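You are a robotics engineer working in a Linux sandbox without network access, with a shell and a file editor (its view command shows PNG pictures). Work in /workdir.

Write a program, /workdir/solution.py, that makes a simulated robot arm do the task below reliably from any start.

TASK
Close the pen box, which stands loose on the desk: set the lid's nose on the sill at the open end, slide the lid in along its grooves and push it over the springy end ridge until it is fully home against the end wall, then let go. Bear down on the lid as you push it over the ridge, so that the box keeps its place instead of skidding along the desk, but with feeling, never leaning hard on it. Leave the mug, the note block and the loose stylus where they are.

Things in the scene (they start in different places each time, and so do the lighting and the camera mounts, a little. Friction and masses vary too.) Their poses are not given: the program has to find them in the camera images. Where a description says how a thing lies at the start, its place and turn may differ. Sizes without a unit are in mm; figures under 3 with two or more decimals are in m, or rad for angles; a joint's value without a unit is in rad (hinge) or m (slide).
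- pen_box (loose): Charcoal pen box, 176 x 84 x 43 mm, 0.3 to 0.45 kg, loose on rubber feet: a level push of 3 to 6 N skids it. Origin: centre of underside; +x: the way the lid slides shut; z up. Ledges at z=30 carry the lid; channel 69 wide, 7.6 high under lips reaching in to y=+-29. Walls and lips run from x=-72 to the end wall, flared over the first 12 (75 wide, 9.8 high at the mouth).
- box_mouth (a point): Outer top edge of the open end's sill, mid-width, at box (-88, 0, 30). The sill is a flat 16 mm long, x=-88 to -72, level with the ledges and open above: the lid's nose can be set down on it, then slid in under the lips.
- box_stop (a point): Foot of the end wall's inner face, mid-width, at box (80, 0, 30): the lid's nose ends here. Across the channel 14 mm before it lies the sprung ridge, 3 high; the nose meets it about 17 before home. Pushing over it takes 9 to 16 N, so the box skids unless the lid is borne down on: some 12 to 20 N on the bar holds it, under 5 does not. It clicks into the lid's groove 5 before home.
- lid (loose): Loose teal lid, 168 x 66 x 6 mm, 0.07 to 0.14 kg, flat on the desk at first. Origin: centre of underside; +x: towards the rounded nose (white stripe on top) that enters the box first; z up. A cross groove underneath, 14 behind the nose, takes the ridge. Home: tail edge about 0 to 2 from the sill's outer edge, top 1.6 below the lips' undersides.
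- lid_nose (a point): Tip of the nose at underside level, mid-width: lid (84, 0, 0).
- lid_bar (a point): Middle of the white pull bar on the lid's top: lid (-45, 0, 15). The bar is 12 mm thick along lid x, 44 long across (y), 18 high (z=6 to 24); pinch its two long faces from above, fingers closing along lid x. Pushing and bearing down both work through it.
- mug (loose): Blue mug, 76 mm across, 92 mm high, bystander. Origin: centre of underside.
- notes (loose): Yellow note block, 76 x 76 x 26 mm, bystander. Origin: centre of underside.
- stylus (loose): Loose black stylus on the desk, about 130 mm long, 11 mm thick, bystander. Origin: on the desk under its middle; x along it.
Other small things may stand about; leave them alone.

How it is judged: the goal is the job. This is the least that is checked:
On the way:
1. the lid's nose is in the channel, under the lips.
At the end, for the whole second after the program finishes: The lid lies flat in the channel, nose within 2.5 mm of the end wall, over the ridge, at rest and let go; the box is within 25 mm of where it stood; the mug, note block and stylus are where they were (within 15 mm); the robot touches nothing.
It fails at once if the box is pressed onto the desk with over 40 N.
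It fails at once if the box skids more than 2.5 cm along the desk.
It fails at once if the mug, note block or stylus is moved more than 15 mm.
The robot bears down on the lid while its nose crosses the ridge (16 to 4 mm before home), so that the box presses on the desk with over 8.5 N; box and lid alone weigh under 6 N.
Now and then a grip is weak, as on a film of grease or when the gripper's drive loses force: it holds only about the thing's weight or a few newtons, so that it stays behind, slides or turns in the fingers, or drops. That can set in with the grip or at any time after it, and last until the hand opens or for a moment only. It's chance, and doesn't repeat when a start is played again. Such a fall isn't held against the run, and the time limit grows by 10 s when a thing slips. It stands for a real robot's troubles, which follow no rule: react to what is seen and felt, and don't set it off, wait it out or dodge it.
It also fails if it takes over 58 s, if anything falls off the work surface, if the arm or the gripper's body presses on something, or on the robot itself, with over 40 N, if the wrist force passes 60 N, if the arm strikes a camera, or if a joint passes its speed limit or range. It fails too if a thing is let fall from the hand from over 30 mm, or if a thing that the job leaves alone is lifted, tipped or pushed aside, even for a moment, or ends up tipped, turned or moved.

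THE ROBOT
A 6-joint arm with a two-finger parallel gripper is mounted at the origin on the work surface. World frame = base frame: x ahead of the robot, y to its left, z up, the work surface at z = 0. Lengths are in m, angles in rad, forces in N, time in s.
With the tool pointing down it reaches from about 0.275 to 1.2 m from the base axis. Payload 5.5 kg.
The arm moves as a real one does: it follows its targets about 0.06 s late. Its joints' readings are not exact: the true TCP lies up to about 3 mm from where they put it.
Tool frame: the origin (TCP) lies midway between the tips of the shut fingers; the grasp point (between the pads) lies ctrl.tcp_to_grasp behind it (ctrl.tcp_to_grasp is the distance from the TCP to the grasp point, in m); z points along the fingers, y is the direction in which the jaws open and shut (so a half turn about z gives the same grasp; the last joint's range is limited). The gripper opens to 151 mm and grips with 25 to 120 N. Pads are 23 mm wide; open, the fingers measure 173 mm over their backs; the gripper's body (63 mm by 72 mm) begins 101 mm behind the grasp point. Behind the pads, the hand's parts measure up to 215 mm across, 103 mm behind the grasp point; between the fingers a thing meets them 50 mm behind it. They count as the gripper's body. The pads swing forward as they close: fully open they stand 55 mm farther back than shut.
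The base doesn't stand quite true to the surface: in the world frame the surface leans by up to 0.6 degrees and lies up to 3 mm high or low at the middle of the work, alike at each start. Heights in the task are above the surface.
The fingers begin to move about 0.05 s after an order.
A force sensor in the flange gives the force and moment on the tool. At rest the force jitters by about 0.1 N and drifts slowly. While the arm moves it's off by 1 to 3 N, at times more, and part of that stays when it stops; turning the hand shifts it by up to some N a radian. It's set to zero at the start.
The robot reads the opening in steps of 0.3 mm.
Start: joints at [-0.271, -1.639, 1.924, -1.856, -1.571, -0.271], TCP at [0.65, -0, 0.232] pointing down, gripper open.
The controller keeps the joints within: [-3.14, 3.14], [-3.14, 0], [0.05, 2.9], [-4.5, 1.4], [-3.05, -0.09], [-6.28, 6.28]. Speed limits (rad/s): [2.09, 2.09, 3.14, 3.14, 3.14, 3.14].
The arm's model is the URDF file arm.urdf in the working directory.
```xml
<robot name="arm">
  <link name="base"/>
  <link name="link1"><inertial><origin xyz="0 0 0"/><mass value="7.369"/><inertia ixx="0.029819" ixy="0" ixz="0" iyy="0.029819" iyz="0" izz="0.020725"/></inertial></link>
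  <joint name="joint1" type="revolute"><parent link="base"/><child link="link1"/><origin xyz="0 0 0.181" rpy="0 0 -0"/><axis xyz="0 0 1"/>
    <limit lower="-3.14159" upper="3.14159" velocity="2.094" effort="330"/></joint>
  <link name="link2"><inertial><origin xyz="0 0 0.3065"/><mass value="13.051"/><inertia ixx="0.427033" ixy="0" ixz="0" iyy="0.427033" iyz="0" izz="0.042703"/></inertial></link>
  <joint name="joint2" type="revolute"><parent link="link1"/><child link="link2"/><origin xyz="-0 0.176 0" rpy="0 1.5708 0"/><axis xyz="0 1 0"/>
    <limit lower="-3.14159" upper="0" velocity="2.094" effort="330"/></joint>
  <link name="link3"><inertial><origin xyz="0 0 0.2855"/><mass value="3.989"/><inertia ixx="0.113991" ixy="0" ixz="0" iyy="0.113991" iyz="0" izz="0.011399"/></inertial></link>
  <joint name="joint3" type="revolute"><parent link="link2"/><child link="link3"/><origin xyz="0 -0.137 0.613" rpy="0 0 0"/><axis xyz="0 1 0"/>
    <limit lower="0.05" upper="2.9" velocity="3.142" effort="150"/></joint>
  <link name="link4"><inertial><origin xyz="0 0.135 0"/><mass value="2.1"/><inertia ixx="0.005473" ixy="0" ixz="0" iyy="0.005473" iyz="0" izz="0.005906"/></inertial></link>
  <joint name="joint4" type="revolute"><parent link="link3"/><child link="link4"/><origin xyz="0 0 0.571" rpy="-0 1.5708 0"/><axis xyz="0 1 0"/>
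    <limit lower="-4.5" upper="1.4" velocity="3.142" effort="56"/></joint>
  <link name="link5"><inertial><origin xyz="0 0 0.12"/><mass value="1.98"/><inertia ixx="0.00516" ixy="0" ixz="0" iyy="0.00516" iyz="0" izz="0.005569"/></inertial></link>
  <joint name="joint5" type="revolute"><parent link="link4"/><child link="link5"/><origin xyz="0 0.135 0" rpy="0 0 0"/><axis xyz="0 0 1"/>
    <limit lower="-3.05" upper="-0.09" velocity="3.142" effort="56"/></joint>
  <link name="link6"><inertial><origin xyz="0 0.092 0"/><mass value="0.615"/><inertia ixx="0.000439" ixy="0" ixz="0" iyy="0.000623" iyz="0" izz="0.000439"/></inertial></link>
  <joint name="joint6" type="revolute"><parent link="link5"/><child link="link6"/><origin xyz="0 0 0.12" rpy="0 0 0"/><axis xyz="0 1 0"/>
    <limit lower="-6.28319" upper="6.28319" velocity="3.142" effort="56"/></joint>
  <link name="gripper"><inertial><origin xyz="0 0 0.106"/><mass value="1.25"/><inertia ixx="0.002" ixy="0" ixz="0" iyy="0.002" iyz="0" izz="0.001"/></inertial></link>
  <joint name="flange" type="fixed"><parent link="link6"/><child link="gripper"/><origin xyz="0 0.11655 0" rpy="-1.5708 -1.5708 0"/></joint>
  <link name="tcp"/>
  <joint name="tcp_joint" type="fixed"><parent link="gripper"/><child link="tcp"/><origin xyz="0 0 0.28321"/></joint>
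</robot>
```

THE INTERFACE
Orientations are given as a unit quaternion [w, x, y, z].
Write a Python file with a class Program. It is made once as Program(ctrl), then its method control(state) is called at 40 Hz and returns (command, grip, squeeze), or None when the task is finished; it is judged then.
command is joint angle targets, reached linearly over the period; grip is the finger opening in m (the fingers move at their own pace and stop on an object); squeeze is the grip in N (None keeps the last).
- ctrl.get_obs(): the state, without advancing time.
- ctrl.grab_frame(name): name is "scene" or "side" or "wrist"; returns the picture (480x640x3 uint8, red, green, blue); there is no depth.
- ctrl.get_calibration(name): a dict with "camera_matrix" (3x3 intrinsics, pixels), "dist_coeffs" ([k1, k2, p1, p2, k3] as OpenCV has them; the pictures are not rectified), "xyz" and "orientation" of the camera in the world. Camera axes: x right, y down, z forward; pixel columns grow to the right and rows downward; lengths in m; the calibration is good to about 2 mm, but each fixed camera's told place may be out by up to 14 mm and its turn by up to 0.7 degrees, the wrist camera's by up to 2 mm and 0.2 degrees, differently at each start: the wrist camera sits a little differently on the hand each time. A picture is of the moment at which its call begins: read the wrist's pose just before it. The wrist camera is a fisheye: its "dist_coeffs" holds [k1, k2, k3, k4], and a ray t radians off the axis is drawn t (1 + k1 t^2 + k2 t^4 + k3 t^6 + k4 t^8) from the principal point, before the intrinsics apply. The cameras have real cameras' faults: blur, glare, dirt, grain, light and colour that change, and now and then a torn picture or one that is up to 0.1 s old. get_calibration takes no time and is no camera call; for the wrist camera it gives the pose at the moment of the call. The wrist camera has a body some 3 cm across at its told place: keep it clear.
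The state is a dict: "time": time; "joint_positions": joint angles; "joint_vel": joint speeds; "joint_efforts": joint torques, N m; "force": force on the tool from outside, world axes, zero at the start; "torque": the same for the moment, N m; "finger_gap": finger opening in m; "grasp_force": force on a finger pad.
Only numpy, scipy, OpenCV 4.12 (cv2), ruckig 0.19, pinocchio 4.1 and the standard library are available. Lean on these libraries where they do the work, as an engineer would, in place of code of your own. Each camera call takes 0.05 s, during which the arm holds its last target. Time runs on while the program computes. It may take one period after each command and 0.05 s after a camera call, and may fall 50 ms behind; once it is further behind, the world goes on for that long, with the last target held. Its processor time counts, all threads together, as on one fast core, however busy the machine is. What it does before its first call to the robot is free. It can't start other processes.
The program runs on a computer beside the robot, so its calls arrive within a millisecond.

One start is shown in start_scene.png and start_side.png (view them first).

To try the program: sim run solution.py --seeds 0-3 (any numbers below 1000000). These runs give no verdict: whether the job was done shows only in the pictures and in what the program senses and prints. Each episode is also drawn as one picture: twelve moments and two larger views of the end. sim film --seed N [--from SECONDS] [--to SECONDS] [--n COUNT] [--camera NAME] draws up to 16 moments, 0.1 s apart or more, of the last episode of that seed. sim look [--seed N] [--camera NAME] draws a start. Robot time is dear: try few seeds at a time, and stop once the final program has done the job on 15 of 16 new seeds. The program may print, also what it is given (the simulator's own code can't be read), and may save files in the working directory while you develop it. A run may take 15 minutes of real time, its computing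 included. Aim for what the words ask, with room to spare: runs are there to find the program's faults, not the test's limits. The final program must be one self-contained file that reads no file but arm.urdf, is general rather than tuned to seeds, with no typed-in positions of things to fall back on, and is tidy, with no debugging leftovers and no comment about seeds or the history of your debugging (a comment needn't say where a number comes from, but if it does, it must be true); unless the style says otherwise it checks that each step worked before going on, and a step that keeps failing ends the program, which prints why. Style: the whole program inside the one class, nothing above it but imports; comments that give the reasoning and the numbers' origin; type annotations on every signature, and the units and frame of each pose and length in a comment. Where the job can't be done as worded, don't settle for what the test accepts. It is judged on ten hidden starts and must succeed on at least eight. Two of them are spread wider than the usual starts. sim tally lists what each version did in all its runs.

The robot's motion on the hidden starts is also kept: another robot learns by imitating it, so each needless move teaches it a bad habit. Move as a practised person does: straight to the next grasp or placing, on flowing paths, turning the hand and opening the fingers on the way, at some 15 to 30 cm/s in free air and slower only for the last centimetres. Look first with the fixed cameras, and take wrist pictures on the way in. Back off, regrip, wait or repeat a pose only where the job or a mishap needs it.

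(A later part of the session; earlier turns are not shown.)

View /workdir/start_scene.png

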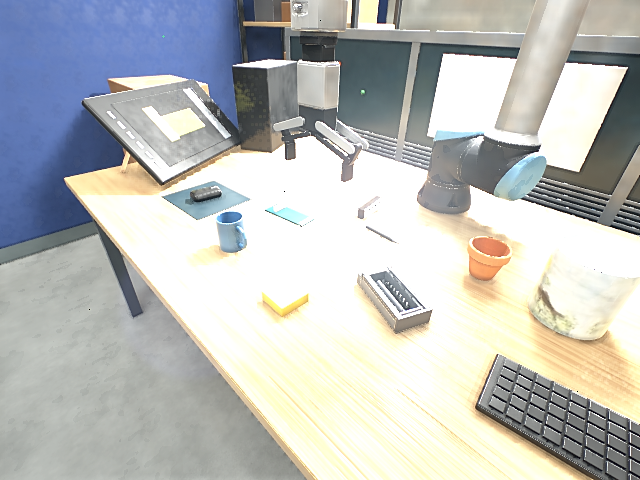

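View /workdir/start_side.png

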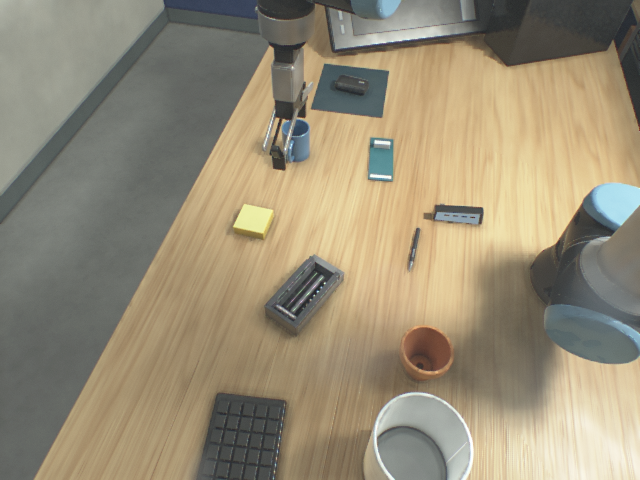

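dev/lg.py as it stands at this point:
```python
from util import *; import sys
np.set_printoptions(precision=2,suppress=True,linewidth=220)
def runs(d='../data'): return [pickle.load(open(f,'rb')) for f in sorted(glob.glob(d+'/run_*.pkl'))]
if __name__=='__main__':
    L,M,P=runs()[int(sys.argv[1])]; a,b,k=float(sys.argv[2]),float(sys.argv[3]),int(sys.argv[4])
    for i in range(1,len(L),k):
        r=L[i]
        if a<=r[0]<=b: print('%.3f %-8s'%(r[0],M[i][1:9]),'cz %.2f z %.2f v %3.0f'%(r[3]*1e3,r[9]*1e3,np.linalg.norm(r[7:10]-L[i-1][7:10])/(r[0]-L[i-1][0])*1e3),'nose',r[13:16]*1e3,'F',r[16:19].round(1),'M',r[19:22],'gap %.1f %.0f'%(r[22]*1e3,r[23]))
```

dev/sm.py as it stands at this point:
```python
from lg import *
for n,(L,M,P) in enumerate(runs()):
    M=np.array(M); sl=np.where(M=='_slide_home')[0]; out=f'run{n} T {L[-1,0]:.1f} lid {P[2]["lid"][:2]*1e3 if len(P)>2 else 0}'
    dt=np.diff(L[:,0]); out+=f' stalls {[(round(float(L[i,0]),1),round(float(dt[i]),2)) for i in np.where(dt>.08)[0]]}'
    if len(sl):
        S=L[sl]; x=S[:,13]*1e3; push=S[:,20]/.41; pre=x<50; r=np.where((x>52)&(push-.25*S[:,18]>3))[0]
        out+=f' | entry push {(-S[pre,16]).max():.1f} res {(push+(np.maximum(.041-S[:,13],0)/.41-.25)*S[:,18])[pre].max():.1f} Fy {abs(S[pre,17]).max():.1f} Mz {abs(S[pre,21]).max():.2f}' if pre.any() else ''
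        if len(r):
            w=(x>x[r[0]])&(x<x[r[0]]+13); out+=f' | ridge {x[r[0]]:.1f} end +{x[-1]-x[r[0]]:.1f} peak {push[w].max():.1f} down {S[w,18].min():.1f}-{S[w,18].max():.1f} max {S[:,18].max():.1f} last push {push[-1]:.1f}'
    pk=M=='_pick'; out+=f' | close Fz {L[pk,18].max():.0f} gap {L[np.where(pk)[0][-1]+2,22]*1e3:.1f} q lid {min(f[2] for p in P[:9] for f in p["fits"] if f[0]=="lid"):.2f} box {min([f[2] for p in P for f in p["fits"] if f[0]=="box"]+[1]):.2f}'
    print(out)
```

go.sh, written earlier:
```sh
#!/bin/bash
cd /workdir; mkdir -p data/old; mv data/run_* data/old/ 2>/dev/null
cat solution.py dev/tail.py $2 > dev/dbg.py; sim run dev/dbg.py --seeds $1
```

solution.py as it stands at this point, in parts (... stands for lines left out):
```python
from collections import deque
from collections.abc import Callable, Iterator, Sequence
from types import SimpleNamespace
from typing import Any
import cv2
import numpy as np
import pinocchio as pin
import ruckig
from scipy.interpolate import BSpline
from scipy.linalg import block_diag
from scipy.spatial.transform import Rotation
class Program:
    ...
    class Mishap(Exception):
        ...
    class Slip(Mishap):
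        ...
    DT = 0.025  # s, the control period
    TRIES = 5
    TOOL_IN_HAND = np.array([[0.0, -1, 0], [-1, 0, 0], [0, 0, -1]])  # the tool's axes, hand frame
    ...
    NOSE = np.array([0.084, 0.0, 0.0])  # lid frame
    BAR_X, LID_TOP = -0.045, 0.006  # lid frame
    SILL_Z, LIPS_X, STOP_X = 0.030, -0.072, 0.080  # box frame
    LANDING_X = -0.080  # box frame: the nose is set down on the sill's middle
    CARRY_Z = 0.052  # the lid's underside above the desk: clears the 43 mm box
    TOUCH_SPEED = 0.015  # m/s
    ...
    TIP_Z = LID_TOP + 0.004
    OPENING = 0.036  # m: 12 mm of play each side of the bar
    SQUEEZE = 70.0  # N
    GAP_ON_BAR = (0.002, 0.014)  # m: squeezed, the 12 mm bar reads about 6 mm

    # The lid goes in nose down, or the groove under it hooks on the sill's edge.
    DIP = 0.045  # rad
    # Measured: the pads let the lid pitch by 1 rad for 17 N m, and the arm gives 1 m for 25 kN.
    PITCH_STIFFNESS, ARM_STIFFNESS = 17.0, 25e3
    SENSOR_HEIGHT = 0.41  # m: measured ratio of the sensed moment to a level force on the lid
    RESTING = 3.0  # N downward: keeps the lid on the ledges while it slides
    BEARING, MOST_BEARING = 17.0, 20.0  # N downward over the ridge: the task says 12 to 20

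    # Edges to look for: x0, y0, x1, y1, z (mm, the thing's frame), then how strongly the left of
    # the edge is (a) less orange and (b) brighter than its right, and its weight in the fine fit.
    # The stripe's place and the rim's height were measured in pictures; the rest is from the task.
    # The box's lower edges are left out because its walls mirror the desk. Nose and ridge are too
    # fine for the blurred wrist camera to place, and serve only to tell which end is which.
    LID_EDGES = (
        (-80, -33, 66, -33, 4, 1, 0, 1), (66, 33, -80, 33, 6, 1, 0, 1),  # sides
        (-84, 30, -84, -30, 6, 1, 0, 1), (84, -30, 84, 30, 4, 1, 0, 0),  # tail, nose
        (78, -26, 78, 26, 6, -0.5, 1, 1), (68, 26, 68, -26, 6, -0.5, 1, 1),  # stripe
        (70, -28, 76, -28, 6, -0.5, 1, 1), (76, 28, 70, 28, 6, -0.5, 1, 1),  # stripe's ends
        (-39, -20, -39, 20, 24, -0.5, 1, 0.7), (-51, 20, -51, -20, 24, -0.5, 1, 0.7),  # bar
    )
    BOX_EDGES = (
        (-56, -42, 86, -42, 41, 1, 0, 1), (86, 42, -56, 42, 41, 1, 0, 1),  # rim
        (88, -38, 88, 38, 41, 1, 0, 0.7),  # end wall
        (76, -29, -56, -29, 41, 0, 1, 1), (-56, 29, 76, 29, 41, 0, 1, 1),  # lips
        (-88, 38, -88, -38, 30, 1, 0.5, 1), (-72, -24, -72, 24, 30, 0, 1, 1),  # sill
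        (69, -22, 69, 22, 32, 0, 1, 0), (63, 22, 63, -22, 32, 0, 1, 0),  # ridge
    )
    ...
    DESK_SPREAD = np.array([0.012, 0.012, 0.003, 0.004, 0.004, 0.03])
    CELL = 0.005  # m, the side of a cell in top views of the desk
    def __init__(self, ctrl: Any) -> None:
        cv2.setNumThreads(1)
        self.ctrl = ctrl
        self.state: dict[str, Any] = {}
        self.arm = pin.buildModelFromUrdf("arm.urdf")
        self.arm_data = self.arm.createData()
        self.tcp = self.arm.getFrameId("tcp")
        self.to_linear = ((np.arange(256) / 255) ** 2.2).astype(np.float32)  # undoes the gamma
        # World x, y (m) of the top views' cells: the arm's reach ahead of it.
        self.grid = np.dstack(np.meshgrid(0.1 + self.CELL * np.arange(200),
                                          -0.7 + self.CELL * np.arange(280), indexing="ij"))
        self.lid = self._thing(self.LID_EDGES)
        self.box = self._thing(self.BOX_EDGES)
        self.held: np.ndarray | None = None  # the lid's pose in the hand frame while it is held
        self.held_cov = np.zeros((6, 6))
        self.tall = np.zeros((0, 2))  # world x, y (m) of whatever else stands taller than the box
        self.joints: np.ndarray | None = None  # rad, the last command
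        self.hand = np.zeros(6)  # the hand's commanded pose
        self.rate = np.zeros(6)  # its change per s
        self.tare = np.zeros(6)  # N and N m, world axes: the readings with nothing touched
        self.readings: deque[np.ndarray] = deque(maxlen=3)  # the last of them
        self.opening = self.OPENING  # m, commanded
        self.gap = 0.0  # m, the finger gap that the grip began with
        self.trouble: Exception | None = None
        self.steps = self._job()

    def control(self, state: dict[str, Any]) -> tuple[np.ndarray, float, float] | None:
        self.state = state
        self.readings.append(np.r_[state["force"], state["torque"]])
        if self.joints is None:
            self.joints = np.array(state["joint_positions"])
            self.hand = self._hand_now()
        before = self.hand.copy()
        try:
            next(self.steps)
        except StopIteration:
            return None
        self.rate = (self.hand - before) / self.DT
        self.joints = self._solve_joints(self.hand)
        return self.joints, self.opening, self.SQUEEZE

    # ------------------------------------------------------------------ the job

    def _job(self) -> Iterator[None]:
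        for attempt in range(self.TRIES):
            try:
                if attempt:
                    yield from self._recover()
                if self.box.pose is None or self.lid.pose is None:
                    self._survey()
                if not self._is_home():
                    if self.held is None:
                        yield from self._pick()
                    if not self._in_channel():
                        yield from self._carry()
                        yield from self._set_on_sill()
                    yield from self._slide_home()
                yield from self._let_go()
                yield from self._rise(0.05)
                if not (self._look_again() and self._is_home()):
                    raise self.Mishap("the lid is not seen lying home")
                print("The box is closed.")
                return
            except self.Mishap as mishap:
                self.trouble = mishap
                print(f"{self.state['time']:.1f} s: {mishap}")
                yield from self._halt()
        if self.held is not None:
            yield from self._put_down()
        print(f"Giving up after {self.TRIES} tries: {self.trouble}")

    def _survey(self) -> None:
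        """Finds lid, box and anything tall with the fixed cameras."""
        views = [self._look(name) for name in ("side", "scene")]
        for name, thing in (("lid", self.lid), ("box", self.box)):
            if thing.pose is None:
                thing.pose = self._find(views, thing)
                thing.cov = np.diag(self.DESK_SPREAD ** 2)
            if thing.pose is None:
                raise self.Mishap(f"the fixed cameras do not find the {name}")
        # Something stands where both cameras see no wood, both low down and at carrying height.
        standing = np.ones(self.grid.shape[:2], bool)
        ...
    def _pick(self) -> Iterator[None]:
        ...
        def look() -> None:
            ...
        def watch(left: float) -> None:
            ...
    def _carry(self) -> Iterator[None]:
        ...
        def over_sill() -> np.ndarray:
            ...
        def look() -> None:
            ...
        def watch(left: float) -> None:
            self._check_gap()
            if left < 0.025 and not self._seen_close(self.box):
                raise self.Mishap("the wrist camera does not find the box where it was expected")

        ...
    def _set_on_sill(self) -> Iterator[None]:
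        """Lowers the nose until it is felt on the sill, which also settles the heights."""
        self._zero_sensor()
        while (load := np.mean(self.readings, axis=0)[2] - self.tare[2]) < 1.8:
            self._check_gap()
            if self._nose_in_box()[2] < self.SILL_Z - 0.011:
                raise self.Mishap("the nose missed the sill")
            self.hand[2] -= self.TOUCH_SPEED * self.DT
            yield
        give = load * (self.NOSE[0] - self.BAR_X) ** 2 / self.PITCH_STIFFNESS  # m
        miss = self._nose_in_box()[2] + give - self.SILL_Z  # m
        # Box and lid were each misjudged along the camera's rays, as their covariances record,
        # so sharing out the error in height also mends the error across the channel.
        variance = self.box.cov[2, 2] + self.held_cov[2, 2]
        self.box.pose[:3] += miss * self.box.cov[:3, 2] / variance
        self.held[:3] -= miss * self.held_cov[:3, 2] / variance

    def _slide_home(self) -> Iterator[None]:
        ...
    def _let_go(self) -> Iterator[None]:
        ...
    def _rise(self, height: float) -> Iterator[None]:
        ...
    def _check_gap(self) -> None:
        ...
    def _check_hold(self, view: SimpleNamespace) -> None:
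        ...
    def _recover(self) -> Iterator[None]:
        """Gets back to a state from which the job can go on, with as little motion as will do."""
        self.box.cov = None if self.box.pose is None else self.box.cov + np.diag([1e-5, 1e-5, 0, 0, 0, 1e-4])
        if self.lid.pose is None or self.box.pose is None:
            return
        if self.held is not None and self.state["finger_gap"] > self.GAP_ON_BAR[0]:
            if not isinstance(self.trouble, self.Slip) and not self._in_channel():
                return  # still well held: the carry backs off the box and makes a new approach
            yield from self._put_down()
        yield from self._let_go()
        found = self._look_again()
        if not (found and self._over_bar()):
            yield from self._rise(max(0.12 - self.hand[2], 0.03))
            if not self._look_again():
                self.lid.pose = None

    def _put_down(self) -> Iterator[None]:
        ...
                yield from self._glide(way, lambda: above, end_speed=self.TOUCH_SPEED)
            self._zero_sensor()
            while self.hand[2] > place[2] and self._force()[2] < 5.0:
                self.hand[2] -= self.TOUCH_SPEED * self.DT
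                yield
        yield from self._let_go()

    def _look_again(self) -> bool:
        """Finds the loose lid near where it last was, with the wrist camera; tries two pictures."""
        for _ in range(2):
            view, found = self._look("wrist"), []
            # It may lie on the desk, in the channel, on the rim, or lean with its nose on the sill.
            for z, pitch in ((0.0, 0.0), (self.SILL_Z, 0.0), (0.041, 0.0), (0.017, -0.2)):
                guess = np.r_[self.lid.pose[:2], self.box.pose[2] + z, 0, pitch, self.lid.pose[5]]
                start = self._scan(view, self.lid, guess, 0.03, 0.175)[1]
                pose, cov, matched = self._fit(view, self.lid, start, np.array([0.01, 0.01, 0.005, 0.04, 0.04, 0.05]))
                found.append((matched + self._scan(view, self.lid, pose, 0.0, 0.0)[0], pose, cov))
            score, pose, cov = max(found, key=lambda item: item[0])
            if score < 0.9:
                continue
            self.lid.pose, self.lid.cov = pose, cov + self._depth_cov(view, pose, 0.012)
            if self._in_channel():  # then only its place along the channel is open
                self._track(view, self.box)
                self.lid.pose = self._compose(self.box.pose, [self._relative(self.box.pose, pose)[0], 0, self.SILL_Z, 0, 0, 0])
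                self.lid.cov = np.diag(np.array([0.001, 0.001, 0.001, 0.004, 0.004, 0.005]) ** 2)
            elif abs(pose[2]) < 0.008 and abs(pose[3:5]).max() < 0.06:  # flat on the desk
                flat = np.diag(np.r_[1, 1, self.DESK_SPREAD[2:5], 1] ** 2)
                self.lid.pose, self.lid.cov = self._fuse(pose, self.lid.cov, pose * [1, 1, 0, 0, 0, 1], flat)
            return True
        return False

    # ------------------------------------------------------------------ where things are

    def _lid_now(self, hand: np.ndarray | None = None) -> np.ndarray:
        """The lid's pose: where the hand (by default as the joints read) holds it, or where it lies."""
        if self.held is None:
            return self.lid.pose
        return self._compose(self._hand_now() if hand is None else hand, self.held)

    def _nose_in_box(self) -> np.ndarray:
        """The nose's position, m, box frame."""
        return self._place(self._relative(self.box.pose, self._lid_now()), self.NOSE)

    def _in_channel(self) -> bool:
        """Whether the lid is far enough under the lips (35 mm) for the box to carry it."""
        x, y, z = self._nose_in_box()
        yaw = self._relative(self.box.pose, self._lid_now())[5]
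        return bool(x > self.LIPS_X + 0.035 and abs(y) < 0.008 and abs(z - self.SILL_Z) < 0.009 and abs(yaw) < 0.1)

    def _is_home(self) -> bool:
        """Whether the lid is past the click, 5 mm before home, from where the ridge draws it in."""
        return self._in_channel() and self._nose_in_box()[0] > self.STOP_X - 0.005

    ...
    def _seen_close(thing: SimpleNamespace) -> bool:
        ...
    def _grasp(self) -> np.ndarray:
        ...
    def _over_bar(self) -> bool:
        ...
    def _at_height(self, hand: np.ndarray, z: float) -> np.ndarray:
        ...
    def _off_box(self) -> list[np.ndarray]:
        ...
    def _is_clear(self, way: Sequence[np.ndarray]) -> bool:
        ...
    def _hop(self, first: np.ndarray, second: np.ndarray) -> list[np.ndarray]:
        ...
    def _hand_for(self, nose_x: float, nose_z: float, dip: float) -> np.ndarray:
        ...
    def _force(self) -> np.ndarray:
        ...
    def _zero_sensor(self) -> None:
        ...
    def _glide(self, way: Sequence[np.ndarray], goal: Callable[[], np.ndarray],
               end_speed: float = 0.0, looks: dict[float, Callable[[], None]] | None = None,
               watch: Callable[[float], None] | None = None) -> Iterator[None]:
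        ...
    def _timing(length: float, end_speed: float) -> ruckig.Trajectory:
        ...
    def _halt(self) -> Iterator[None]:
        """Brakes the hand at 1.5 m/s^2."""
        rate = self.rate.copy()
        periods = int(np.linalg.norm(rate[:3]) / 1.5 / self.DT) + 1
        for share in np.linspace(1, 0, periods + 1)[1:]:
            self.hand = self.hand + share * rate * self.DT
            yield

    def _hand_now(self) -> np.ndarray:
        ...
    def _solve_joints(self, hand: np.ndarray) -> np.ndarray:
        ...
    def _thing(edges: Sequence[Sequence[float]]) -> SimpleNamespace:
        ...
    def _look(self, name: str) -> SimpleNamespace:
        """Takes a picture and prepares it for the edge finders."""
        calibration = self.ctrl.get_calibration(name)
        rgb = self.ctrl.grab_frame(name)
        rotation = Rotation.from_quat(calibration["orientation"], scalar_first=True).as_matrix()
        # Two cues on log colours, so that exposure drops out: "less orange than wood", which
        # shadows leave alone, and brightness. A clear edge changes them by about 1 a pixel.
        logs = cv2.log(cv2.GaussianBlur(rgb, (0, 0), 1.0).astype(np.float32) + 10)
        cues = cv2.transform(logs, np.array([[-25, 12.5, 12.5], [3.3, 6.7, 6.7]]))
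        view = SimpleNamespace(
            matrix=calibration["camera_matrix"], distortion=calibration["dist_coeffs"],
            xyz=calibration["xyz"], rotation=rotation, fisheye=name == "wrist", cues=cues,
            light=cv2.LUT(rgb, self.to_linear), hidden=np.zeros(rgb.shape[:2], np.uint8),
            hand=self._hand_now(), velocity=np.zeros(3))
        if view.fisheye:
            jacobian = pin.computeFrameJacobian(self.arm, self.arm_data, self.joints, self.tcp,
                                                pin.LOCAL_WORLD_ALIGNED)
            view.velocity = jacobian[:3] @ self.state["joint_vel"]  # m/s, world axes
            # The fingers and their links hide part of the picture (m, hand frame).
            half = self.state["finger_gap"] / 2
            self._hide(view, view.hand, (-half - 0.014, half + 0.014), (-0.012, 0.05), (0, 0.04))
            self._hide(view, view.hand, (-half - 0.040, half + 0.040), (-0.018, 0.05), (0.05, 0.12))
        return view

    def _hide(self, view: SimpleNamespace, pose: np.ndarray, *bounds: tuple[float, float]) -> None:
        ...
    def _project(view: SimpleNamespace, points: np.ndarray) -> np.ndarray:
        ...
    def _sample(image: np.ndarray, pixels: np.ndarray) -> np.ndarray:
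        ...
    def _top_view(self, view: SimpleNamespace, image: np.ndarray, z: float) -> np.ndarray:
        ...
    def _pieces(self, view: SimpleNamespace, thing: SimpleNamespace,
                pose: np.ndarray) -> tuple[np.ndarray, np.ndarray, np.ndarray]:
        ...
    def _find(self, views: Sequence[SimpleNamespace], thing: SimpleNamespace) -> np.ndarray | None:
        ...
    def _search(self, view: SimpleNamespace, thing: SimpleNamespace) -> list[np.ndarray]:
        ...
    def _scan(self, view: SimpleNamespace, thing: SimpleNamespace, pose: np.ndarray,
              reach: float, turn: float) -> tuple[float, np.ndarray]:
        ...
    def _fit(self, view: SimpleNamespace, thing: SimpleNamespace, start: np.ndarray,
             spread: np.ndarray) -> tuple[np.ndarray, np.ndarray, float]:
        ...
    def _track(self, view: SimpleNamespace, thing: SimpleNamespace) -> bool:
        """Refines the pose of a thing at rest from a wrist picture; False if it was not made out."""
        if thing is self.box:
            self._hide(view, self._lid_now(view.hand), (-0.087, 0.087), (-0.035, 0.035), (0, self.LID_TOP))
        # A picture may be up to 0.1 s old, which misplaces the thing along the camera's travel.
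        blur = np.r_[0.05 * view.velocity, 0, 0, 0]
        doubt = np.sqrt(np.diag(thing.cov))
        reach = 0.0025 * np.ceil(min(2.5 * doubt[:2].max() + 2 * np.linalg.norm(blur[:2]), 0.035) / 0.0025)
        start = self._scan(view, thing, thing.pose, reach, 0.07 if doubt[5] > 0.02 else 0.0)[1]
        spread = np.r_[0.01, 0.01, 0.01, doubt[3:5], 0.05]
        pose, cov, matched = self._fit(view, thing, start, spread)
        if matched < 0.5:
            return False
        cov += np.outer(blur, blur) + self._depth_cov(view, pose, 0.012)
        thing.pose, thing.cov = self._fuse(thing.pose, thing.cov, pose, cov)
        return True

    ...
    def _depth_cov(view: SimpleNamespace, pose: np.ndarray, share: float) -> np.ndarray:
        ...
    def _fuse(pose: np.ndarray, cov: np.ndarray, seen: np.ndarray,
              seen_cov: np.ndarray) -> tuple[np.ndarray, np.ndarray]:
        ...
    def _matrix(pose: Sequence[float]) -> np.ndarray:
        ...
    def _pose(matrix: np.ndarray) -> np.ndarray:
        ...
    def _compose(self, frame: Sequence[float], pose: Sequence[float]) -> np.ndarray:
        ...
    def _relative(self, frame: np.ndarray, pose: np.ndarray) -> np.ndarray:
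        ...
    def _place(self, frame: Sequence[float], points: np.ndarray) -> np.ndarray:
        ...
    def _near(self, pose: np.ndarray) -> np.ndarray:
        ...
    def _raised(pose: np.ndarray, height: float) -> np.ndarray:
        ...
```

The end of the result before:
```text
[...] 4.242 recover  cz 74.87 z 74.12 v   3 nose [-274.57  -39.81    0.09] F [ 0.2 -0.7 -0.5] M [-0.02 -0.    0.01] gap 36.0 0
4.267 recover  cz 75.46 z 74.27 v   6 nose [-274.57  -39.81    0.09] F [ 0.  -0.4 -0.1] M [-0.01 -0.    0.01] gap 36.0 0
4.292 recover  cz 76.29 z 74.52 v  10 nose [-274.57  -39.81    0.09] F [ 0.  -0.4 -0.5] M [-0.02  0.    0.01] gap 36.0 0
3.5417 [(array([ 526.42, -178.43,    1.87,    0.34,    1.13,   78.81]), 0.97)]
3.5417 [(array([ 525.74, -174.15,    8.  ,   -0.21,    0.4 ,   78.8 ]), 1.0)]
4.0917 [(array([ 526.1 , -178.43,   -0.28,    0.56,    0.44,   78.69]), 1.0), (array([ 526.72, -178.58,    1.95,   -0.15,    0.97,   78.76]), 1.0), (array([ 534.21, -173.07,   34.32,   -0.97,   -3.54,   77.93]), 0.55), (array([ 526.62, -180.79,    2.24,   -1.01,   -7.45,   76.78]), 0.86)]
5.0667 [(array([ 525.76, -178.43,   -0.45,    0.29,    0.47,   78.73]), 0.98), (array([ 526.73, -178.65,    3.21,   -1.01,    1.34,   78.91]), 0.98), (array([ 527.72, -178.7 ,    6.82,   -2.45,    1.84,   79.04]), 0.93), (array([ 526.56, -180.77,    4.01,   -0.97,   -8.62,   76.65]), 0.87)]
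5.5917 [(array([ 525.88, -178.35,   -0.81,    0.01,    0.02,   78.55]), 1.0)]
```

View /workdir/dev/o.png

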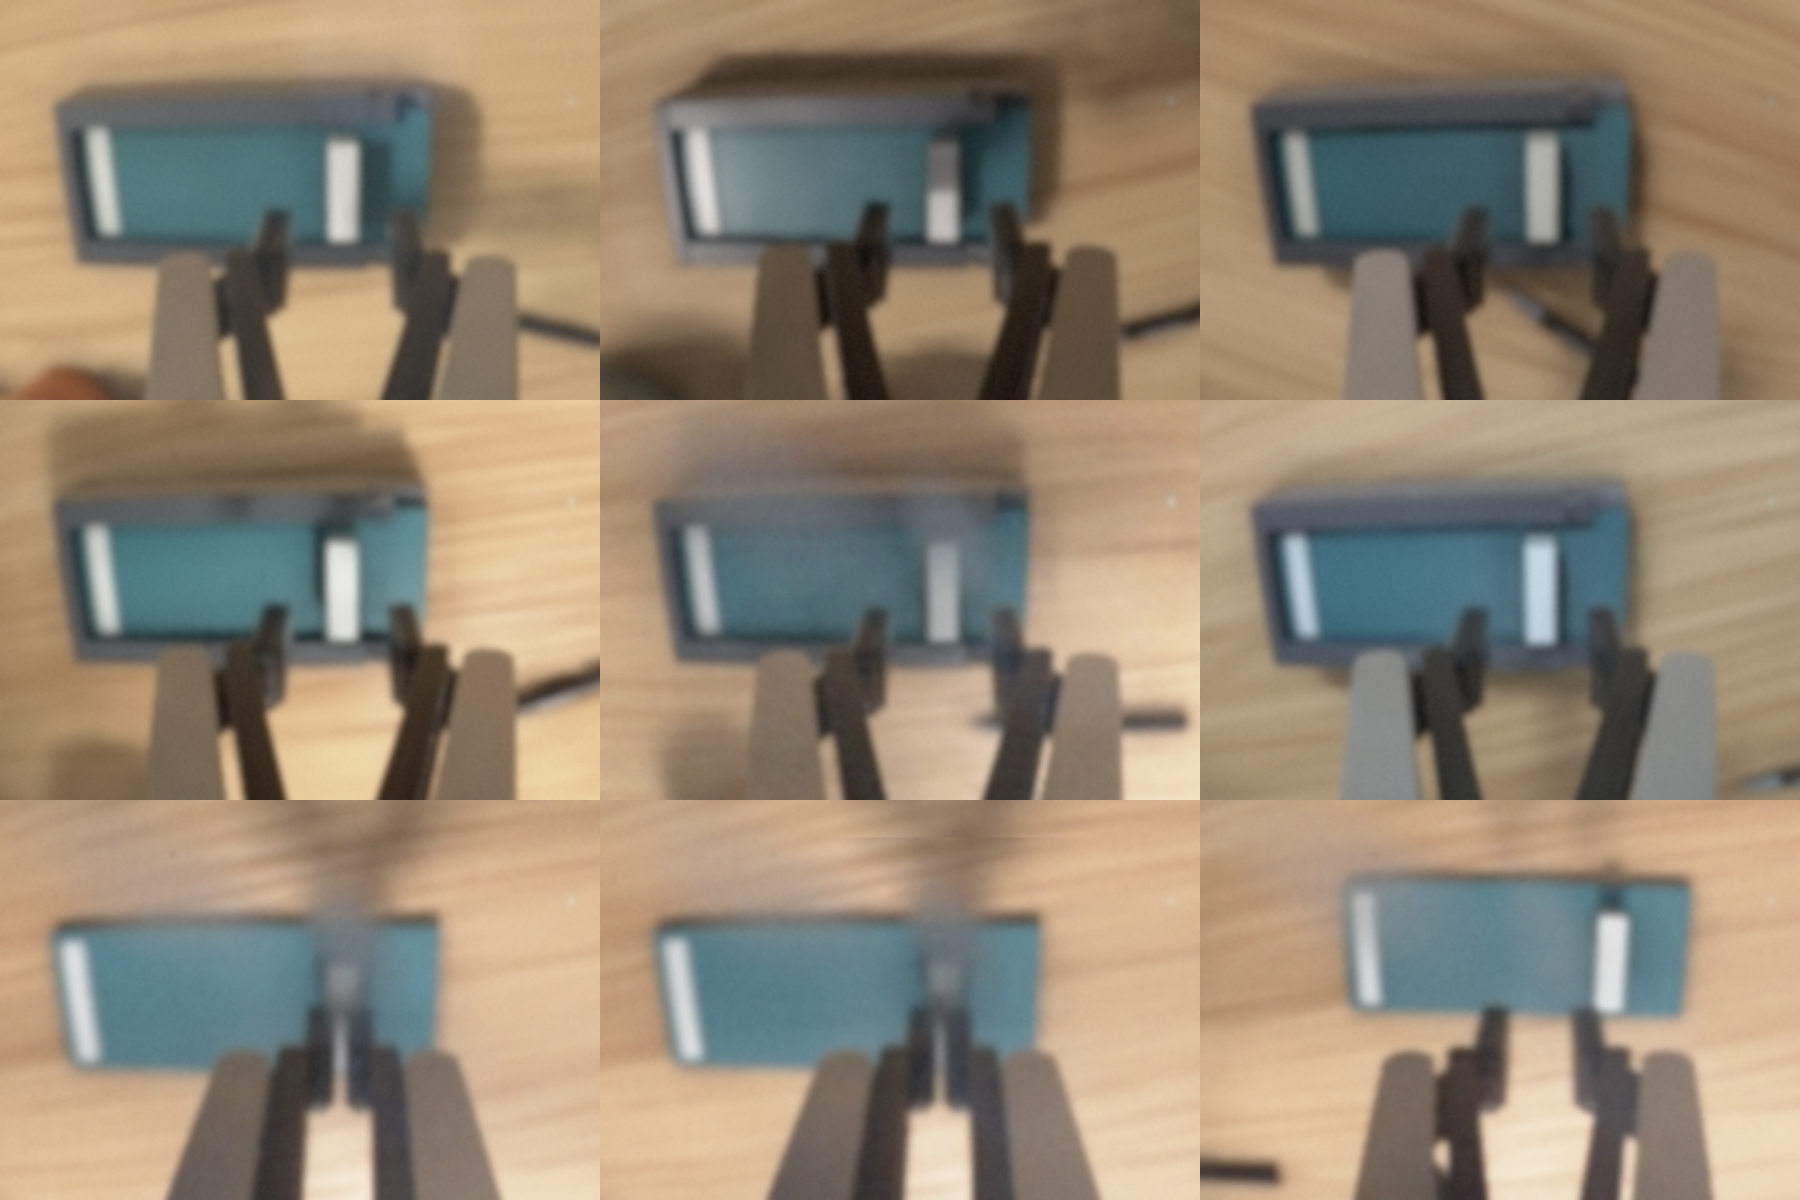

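```bash
cd /workdir; cat > dev/ed.py <<'E'
s=open('/workdir/solution.py').read()
def rep(a,b):
    global s
    assert s.count(a)==1,(s.count(a),a)
    s=s.replace(a,b)
def fn(name,nxt,new):
    global s
    a=s.index('    def '+name+'('); b=s.index(nxt if nxt[0]==' ' else '    def '+nxt+'(',a)
    s=s[:a]+new+'\n'+s[b:]
def save(): open('/workdir/solution.py','w').write(s)
E
cd dev; python3 - <<'E'
from ed import *
fn('_job','_survey','''    def _job(self) -> Iterator[None]:
        troubles: list[Program.Mishap] = []
        while True:
            try:
                if troubles:
                    yield from self._recover(troubles[-1])
                if self.box.pose is None or self.lid.pose is None:
                    self._survey()
                if self.held is not None or not self._is_home():
                    if self.held is None:
                        yield from self._pick()
                    if not self._in_channel():
                        yield from self._carry()
                        yield from self._set_on_sill()
                    yield from self._slide_home()
                yield from self._let_go()
                yield from self._rise(0.05)
                seen = self._look_again()
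                if seen and not self._is_home():
                    raise self.Mishap("the lid lies short of the end wall")
                print("The box is closed." if seen else "The lid was felt home; the camera could not confirm it.")
                return
            except self.Mishap as mishap:
                troubles.append(mishap)
                print(f"{self.state['time']:.1f} s: {mishap}")
                yield from self._halt()
            slips = sum(isinstance(trouble, self.Slip) for trouble in troubles)
            if max(slips, len(troubles) - slips) > self.RETRIES:
                if self.held is not None:
                    yield from self._put_down()
                    yield from self._rise(0.05)
                print(f"Giving up, as the retries are spent: {troubles[-1]}")
                return
''')
rep("    TRIES = 5\n","    RETRIES = 3  # after slips, and as many again after other mishaps\n")
rep("        self.trouble: Exception | None = None\n","")
fn('_recover','_put_down','''    def _recover(self, trouble: Exception) -> Iterator[None]:
        """Gets back to a state from which the job can go on, with as little motion as will do."""
        if self.lid.pose is None or self.box.pose is None:
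            return
        if not self._seen_close(self.box) and not isinstance(trouble, self.Slip):
            self.box.pose = None  # it was not where the fixed cameras put it, or never reached
            self._survey()
        if self.held is not None and self.state["finger_gap"] > self.GAP_ON_BAR[0]:
            if not isinstance(trouble, self.Slip) and not self._in_channel():
                self.box.cov += self.NUDGE
                return  # still well held: the carry backs off the box and makes a new approach
            yield from self._put_down()
        yield from self._let_go()
        if not self._look_again():
            yield from self._rise(max(0.15 - self.hand[2], 0.02))
            if not self._look_again() and not self._in_channel():
                self.lid.pose = None  # left to the fixed cameras
        elif not self._over_bar() and self.hand[2] < self._grasp()[2] + 0.035:
            yield from self._rise(0.045)
''')
fn('_look_again','    # ------------------------------------------------------------------ where things','''    def _look_again(self) -> bool:
        """Finds the loose lid near where it last was, with the wrist camera; tries two pictures."""
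        find = self._find_in_channel if self._in_channel() else self._find_nearby
        self.box.cov += self.NUDGE
        return any(find(self._look("wrist")) for _ in range(2))

    def _find_in_channel(self, view: SimpleNamespace) -> bool:
        """Measures how far in the lid is. The lips hide its sides, but the channel fixes all else."""
        def seated(x: float) -> np.ndarray:
            return self._compose(self.box.pose, [x, 0, self.SILL_Z, 0, 0, 0])

        last = self._relative(self.box.pose, self.lid.pose)[0]
        self._track(view, self.box)
        score, x = max((self._scan(view, self.crossings, seated(x), 0.0, 0.0)[0], x)
                       for x in last + np.arange(-0.03, 0.012, 0.002))
        if score < 0.5:
            return False
        pose = self._fit(view, self.crossings, seated(x), np.array([0.002, 0.002, 0.0005, 0.002, 0.002, 0.002]))[0]
        self.lid.pose = seated(self._relative(self.box.pose, pose)[0])
        self.lid.cov = np.diag(np.array([0.001, 0.001, 0.001, 0.004, 0.004, 0.005]) ** 2)
        return True

    def _find_nearby(self, view: SimpleNamespace) -> bool:
        """Finds a lid that has slipped or been put down, within some 35 mm of where it last was."""
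        found = []
        # It may lie on the desk, on the box, or lean with its nose on the sill (m, rad).
        for z, pitch in ((0.0, 0.0), (0.028, -0.05), (0.041, 0.0), (0.017, -0.2)):
            guess = np.r_[self.lid.pose[:2], self.box.pose[2] + z, 0, pitch, self.lid.pose[5]]
            start = self._scan(view, self.lid, guess, 0.035, 0.175)[1]
            pose, cov, matched = self._fit(view, self.lid, start, np.array([0.01, 0.01, 0.005, 0.04, 0.04, 0.05]))
            found.append((matched + self._scan(view, self.lid, pose, 0.0, 0.0)[0], pose, cov))
        score, pose, cov = max(found, key=lambda item: item[0])
        if score < 1.1:
            return False
        cov += self._depth_cov(view, pose, 0.012)
        if abs(pose[2]) < 0.009 and abs(pose[3:5]).max() < 0.06:  # flat on the desk, then
            flat = np.diag(np.r_[1, 1, self.DESK_SPREAD[2:5], 1] ** 2)
            pose, cov = self._fuse(pose, cov, pose * [1, 1, 0, 0, 0, 1], flat)
        self.lid.pose, self.lid.cov = pose, cov
        return True
''')
rep("        self.box = self._thing(self.BOX_EDGES)\n","        self.box = self._thing(self.BOX_EDGES)\n        self.crossings = self._thing([edge for edge in self.LID_EDGES if edge[0] == edge[2] and edge[7]])\n")
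rep("    CELL =","    NUDGE = np.diag([0.004, 0.004, 0, 0, 0, 0.01]) ** 2  # pose covariance: how the lid may shift the box\n    CELL =")
rep('''        if thing is self.box:
''','''        if thing is self.box:
            view = SimpleNamespace(**{**vars(view), "hidden": view.hidden.copy()})
''')
rep('''        calibration = self.ctrl.get_calibration(name)
''','''        self.state = self.ctrl.get_obs()
        calibration = self.ctrl.get_calibration(name)
''')
rep("        self.rate = np.zeros(6)  # its change per s\n","        self.trail: deque[np.ndarray] = deque(maxlen=5)  # [time, *pose] of the last commands\n")
rep("        before = self.hand.copy()\n","")
rep("        self.rate = (self.hand - before) / self.DT\n","        self.trail.append(np.r_[state[\"time\"], self.hand])\n")
rep('''        rate = self.rate.copy()
        periods = int(np.linalg.norm(rate[:3]) / 1.5 / self.DT) + 1
''','''        change = self.trail[-1] - self.trail[0] if self.trail else np.zeros(7)
        rate = change[1:] / max(change[0], self.DT)
        periods = int(np.linalg.norm(rate[:3]) / 1.5 / self.DT) + 2
''')
rep('''            self._check_gap()
            if left < 0.025 and not self._seen_close(self.box):''','''            self._check_gap()
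            if np.linalg.norm(self._force()) > 20.0:
                raise self.Mishap("the lid caught on something")
            if left < 0.025 and not self._seen_close(self.box):''')
rep("BEARING, MOST_BEARING = 17.0","BEARING, MOST_BEARING = 16.0")
save()
E
python3 - <<'E'
import sys; sys.path.insert(0,'..')
from lg import *
import os; os.chdir('..')
from solution import Program
R=runs('data')
for L,M,P in R:
    p=[p for i,p in enumerate(P) if p['held'] is None and i>8 and p['st']['time']>10][0]
    class C:
        get_obs=lambda s:p['st']; get_calibration=lambda s,n:p['cal']; grab_frame=lambda s,n:p['im']
    for off in (0,.008):
        g=Program(C()); g.joints=p['st']['joint_positions']; g.lid.pose=p['lid'].copy(); g.box.pose=g._compose(p['box'],[-off,0,0,0,0,0]); g.box.cov=np.diag([1e-3,1e-3,1e-3,4e-3,4e-3,4e-3])**2
        sc=g._scan; S=[]
        g._scan=lambda *a:(r:=sc(*a),S.append(r[0]))[0]
        print(off,g._look_again(),g._nose_in_box()*1e3,g._relative(p['box'],g.box.pose)[:3]*1e3,'box scan %.2f lid %.2f'%(S[0],max(S[1:])))
E
```

```text
0 True [79.44 -0.   30.  ] [0.41 0.4  0.09] box scan 0.76 lid 0.97
0.008 True [80.31 -0.   30.  ] [-0.66  0.49  0.25] box scan 0.76 lid 0.96
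0 True [80.19  0.   30.  ] [ 0.45  0.87 -0.09] box scan 0.79 lid 0.94
0.008 True [81.24 -0.   30.  ] [-0.69  0.95  0.07] box scan 0.76 lid 0.94
0 True [87.06 -0.   30.  ] [-9.11 -5.48 -0.07] box scan 0.72 lid 0.96
0.008 True [78.77 -0.   30.  ] [-0.77 -5.44 -0.03] box scan 0.71 lid 0.97
0 True [79.23 -0.   30.  ] [-0.33  0.44  0.  ] box scan 0.82 lid 0.96
0.008 True [80.46  0.   30.  ] [-1.51  0.5   0.15] box scan 0.78 lid 0.96
0 True [79.16 -0.   30.  ] [ 0.17 -0.48  0.16] box scan 0.67 lid 0.93
0.008 True [80.31  0.   30.  ] [-0.95 -0.43  0.3 ] box scan 0.63 lid 0.93
0 True [78.28  0.   30.  ] [ 2.02 -5.54  0.02] box scan 0.67 lid 0.97
0.008 True [78.66  0.   30.  ] [ 1.48 -5.55  0.1 ] box scan 0.68 lid 0.96
```

```bash
cd /workdir/dev; python3 - <<'E'
from ed import *
rep('''        self.box.cov += self.NUDGE
        return any(''','''        return any(''')
rep('''        self._track(view, self.box)
        score, x = max(''','''        skid = np.r_[0.004 * self._matrix(self.box.pose)[:3, 0], 0, 0, 0]  # m: the push may have moved the box
        self.box.cov += np.outer(skid, skid)
        self._track(view, self.box)
        score, x = max(''')
rep('''        if self.held is not None and self.state["finger_gap"] > self.GAP_ON_BAR[0]:
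            if not isinstance(trouble, self.Slip) and not self._in_channel():
                self.box.cov += self.NUDGE
''','''        if not self._in_channel():
            self.box.cov += self.NUDGE
        if self.held is not None and self.state["finger_gap"] > self.GAP_ON_BAR[0]:
            if not isinstance(trouble, self.Slip) and not self._in_channel():
''')
rep("        last = self._relative(self.box.pose, self.lid.pose)[0]\n","")
rep("        score, x = max((self._scan(view, self.crossings","        last = self._relative(self.box.pose, self.lid.pose)[0]\n        score, x = max((self._scan(view, self.crossings")
save()
E
cat > fault.py <<'E'

Logged = Program
class Program(Logged):
    """Dev only: provokes one mishap per episode to exercise the recovery."""
    def __init__(s,c):
        super().__init__(c); s.fired=0
        import os
        n=0
        while True:
            try: os.close(os.open('data/old/lock_%s_%d'%(TAG,n),os.O_CREAT|os.O_EXCL)); break
            except FileExistsError: n+=1
        s.mode=MODES[n%len(MODES)]; print('MODE',s.mode)
    def _set_on_sill(s):
        if s.mode=='jam' and not s.fired:
            s.fired=99; s.box.pose[:3]+=s._matrix(s.box.pose)[:3,1]*.007
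        yield from super()._set_on_sill()
    def control(s,st):
        r=super().control(st)
        if r is None or isinstance(s.mode,str): return r
        x,gap,n=s.mode
        if not s.fired and s.held is not None and s._nose_in_box()[0]>x and s.hand[2]>.03: s.fired=1; print('FAULT at',st['time'])
        if 0<s.fired<=n: s.fired+=1; return r[0],gap,25.
        return r
E
(cat fault.py; echo "TAG='a'; MODES=[(-.19,.02,6),(-.076,.02,6),(0.0,.014,6),'jam']") > f.py; ./go.sh 8-11 dev/f.py | cut -c1-190; python3 sm.py
```

```text
seed 8: stopped at 0.00 s: the program stopped with an error, or used up its computing time (0.0 s)
  peaks (forces smoothed over 0.04 s; joint_speed as a share of its limit): {'wrist_N': 0.0, 'joint_speed': 0.0}
  printed:
    Traceback (most recent call last):
      File "/workdir/dev/dbg.py", line 877, in control
        r=super().control(st)
      File "/workdir/dev/dbg.py", line 847, in control
        r=super().control(st)
      File "/workdir/dev/dbg.py", line 115, in control
        next(self.steps)
        ~~~~^^^^^^^^^^^^
      File "/workdir/dev/dbg.py", line 131, in _job
        self._survey()
        ~~~~~~~~~~~~^^
      File "/workdir/dev/dbg.py", line 845, in _survey
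        super()._survey(); s.pics[-1]['tall']=s.tall
        ~~~~~~~~~~~~~~~^^
      File "/workdir/dev/dbg.py", line 160, in _survey
        views = [self._look(name) for name in ("side", "scene")]
                 ~~~~~~~~~~^^^^^^
      File "/workdir/dev/dbg.py", line 602, in _look
        self.state = self.ctrl.get_obs()
                     ^^^^^^^^^^^^^^^^^
    AttributeError: 'C' object has no attribute 'get_obs'
    MODE (0.0, 0.014, 6)
seed 9: stopped at 0.00 s: the program stopped with an error, or used up its computing time (0.0 s)
  peaks (forces smoothed over 0.04 s; joint_speed as a share of its limit): {'wrist_N': 0.0, 'joint_speed': 0.0}
  printed:
    Traceback (most recent call last):
      File "/workdir/dev/dbg.py", line 877, in control
        r=super().control(st)
      File "/workdir/dev/dbg.py", line 847, in control
        r=super().control(st)
      File "/workdir/dev/dbg.py", line 115, in control
        next(self.steps)
        ~~~~^^^^^^^^^^^^
      File "/workdir/dev/dbg.py", line 131, in _job
        self._survey()
        ~~~~~~~~~~~~^^
      File "/workdir/dev/dbg.py", line 845, in _survey
        super()._survey(); s.pics[-1]['tall']=s.tall
        ~~~~~~~~~~~~~~~^^
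      File "/workdir/dev/dbg.py", line 160, in _survey
        views = [self._look(name) for name in ("side", "scene")]
                 ~~~~~~~~~~^^^^^^
      File "/workdir/dev/dbg.py", line 602, in _look
        self.state = self.ctrl.get_obs()
                     ^^^^^^^^^^^^^^^^^
    AttributeError: 'C' object has no attribute 'get_obs'
    MODE (-0.076, 0.02, 6)
seed 10: stopped at 0.00 s: the program stopped with an error, or used up its computing time (0.0 s)
  peaks (forces smoothed over 0.04 s; joint_speed as a share of its limit): {'wrist_N': 0.0, 'joint_speed': 0.0}
  printed:
    Traceback (most recent call last):
      File "/workdir/dev/dbg.py", line 877, in control
        r=super().control(st)
      File "/workdir/dev/dbg.py", line 847, in control
        r=super().control(st)
      File "/workdir/dev/dbg.py", line 115, in control
        next(self.steps)
        ~~~~^^^^^^^^^^^^
      File "/workdir/dev/dbg.py", line 131, in _job
        self._survey()
        ~~~~~~~~~~~~^^
      File "/workdir/dev/dbg.py", line 845, in _survey
        super()._survey(); s.pics[-1]['tall']=s.tall
        ~~~~~~~~~~~~~~~^^
      File "/workdir/dev/dbg.py", line 160, in _survey
        views = [self._look(name) for name in ("side", "scene")]
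                 ~~~~~~~~~~^^^^^^
      File "/workdir/dev/dbg.py", line 602, in _look
        self.state = self.ctrl.get_obs()
                     ^^^^^^^^^^^^^^^^^
    AttributeError: 'C' object has no attribute 'get_obs'
    MODE jam
seed 11: stopped at 0.00 s: the program stopped with an error, or used up its computing time (0.0 s)
  peaks (forces smoothed over 0.04 s; joint_speed as a share of its limit): {'wrist_N': 0.0, 'joint_speed': 0.0}
  printed:
    Traceback (most recent call last):
      File "/workdir/dev/dbg.py", line 877, in control
        r=super().control(st)
      File "/workdir/dev/dbg.py", line 847, in control
        r=super().control(st)
      File "/workdir/dev/dbg.py", line 115, in control
        next(self.steps)
        ~~~~^^^^^^^^^^^^
      File "/workdir/dev/dbg.py", line 131, in _job
        self._survey()
        ~~~~~~~~~~~~^^
      File "/workdir/dev/dbg.py", line 845, in _survey
        super()._survey(); s.pics[-1]['tall']=s.tall
        ~~~~~~~~~~~~~~~^^
      File "/workdir/dev/dbg.py", line 160, in _survey
        views = [self._look(name) for name in ("side", "scene")]
                 ~~~~~~~~~~^^^^^^
      File "/workdir/dev/dbg.py", line 602, in _look
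        self.state = self.ctrl.get_obs()
                     ^^^^^^^^^^^^^^^^^
    AttributeError: 'C' object has no attribute 'get_obs'
    MODE (-0.19, 0.02, 6)
4 run
```

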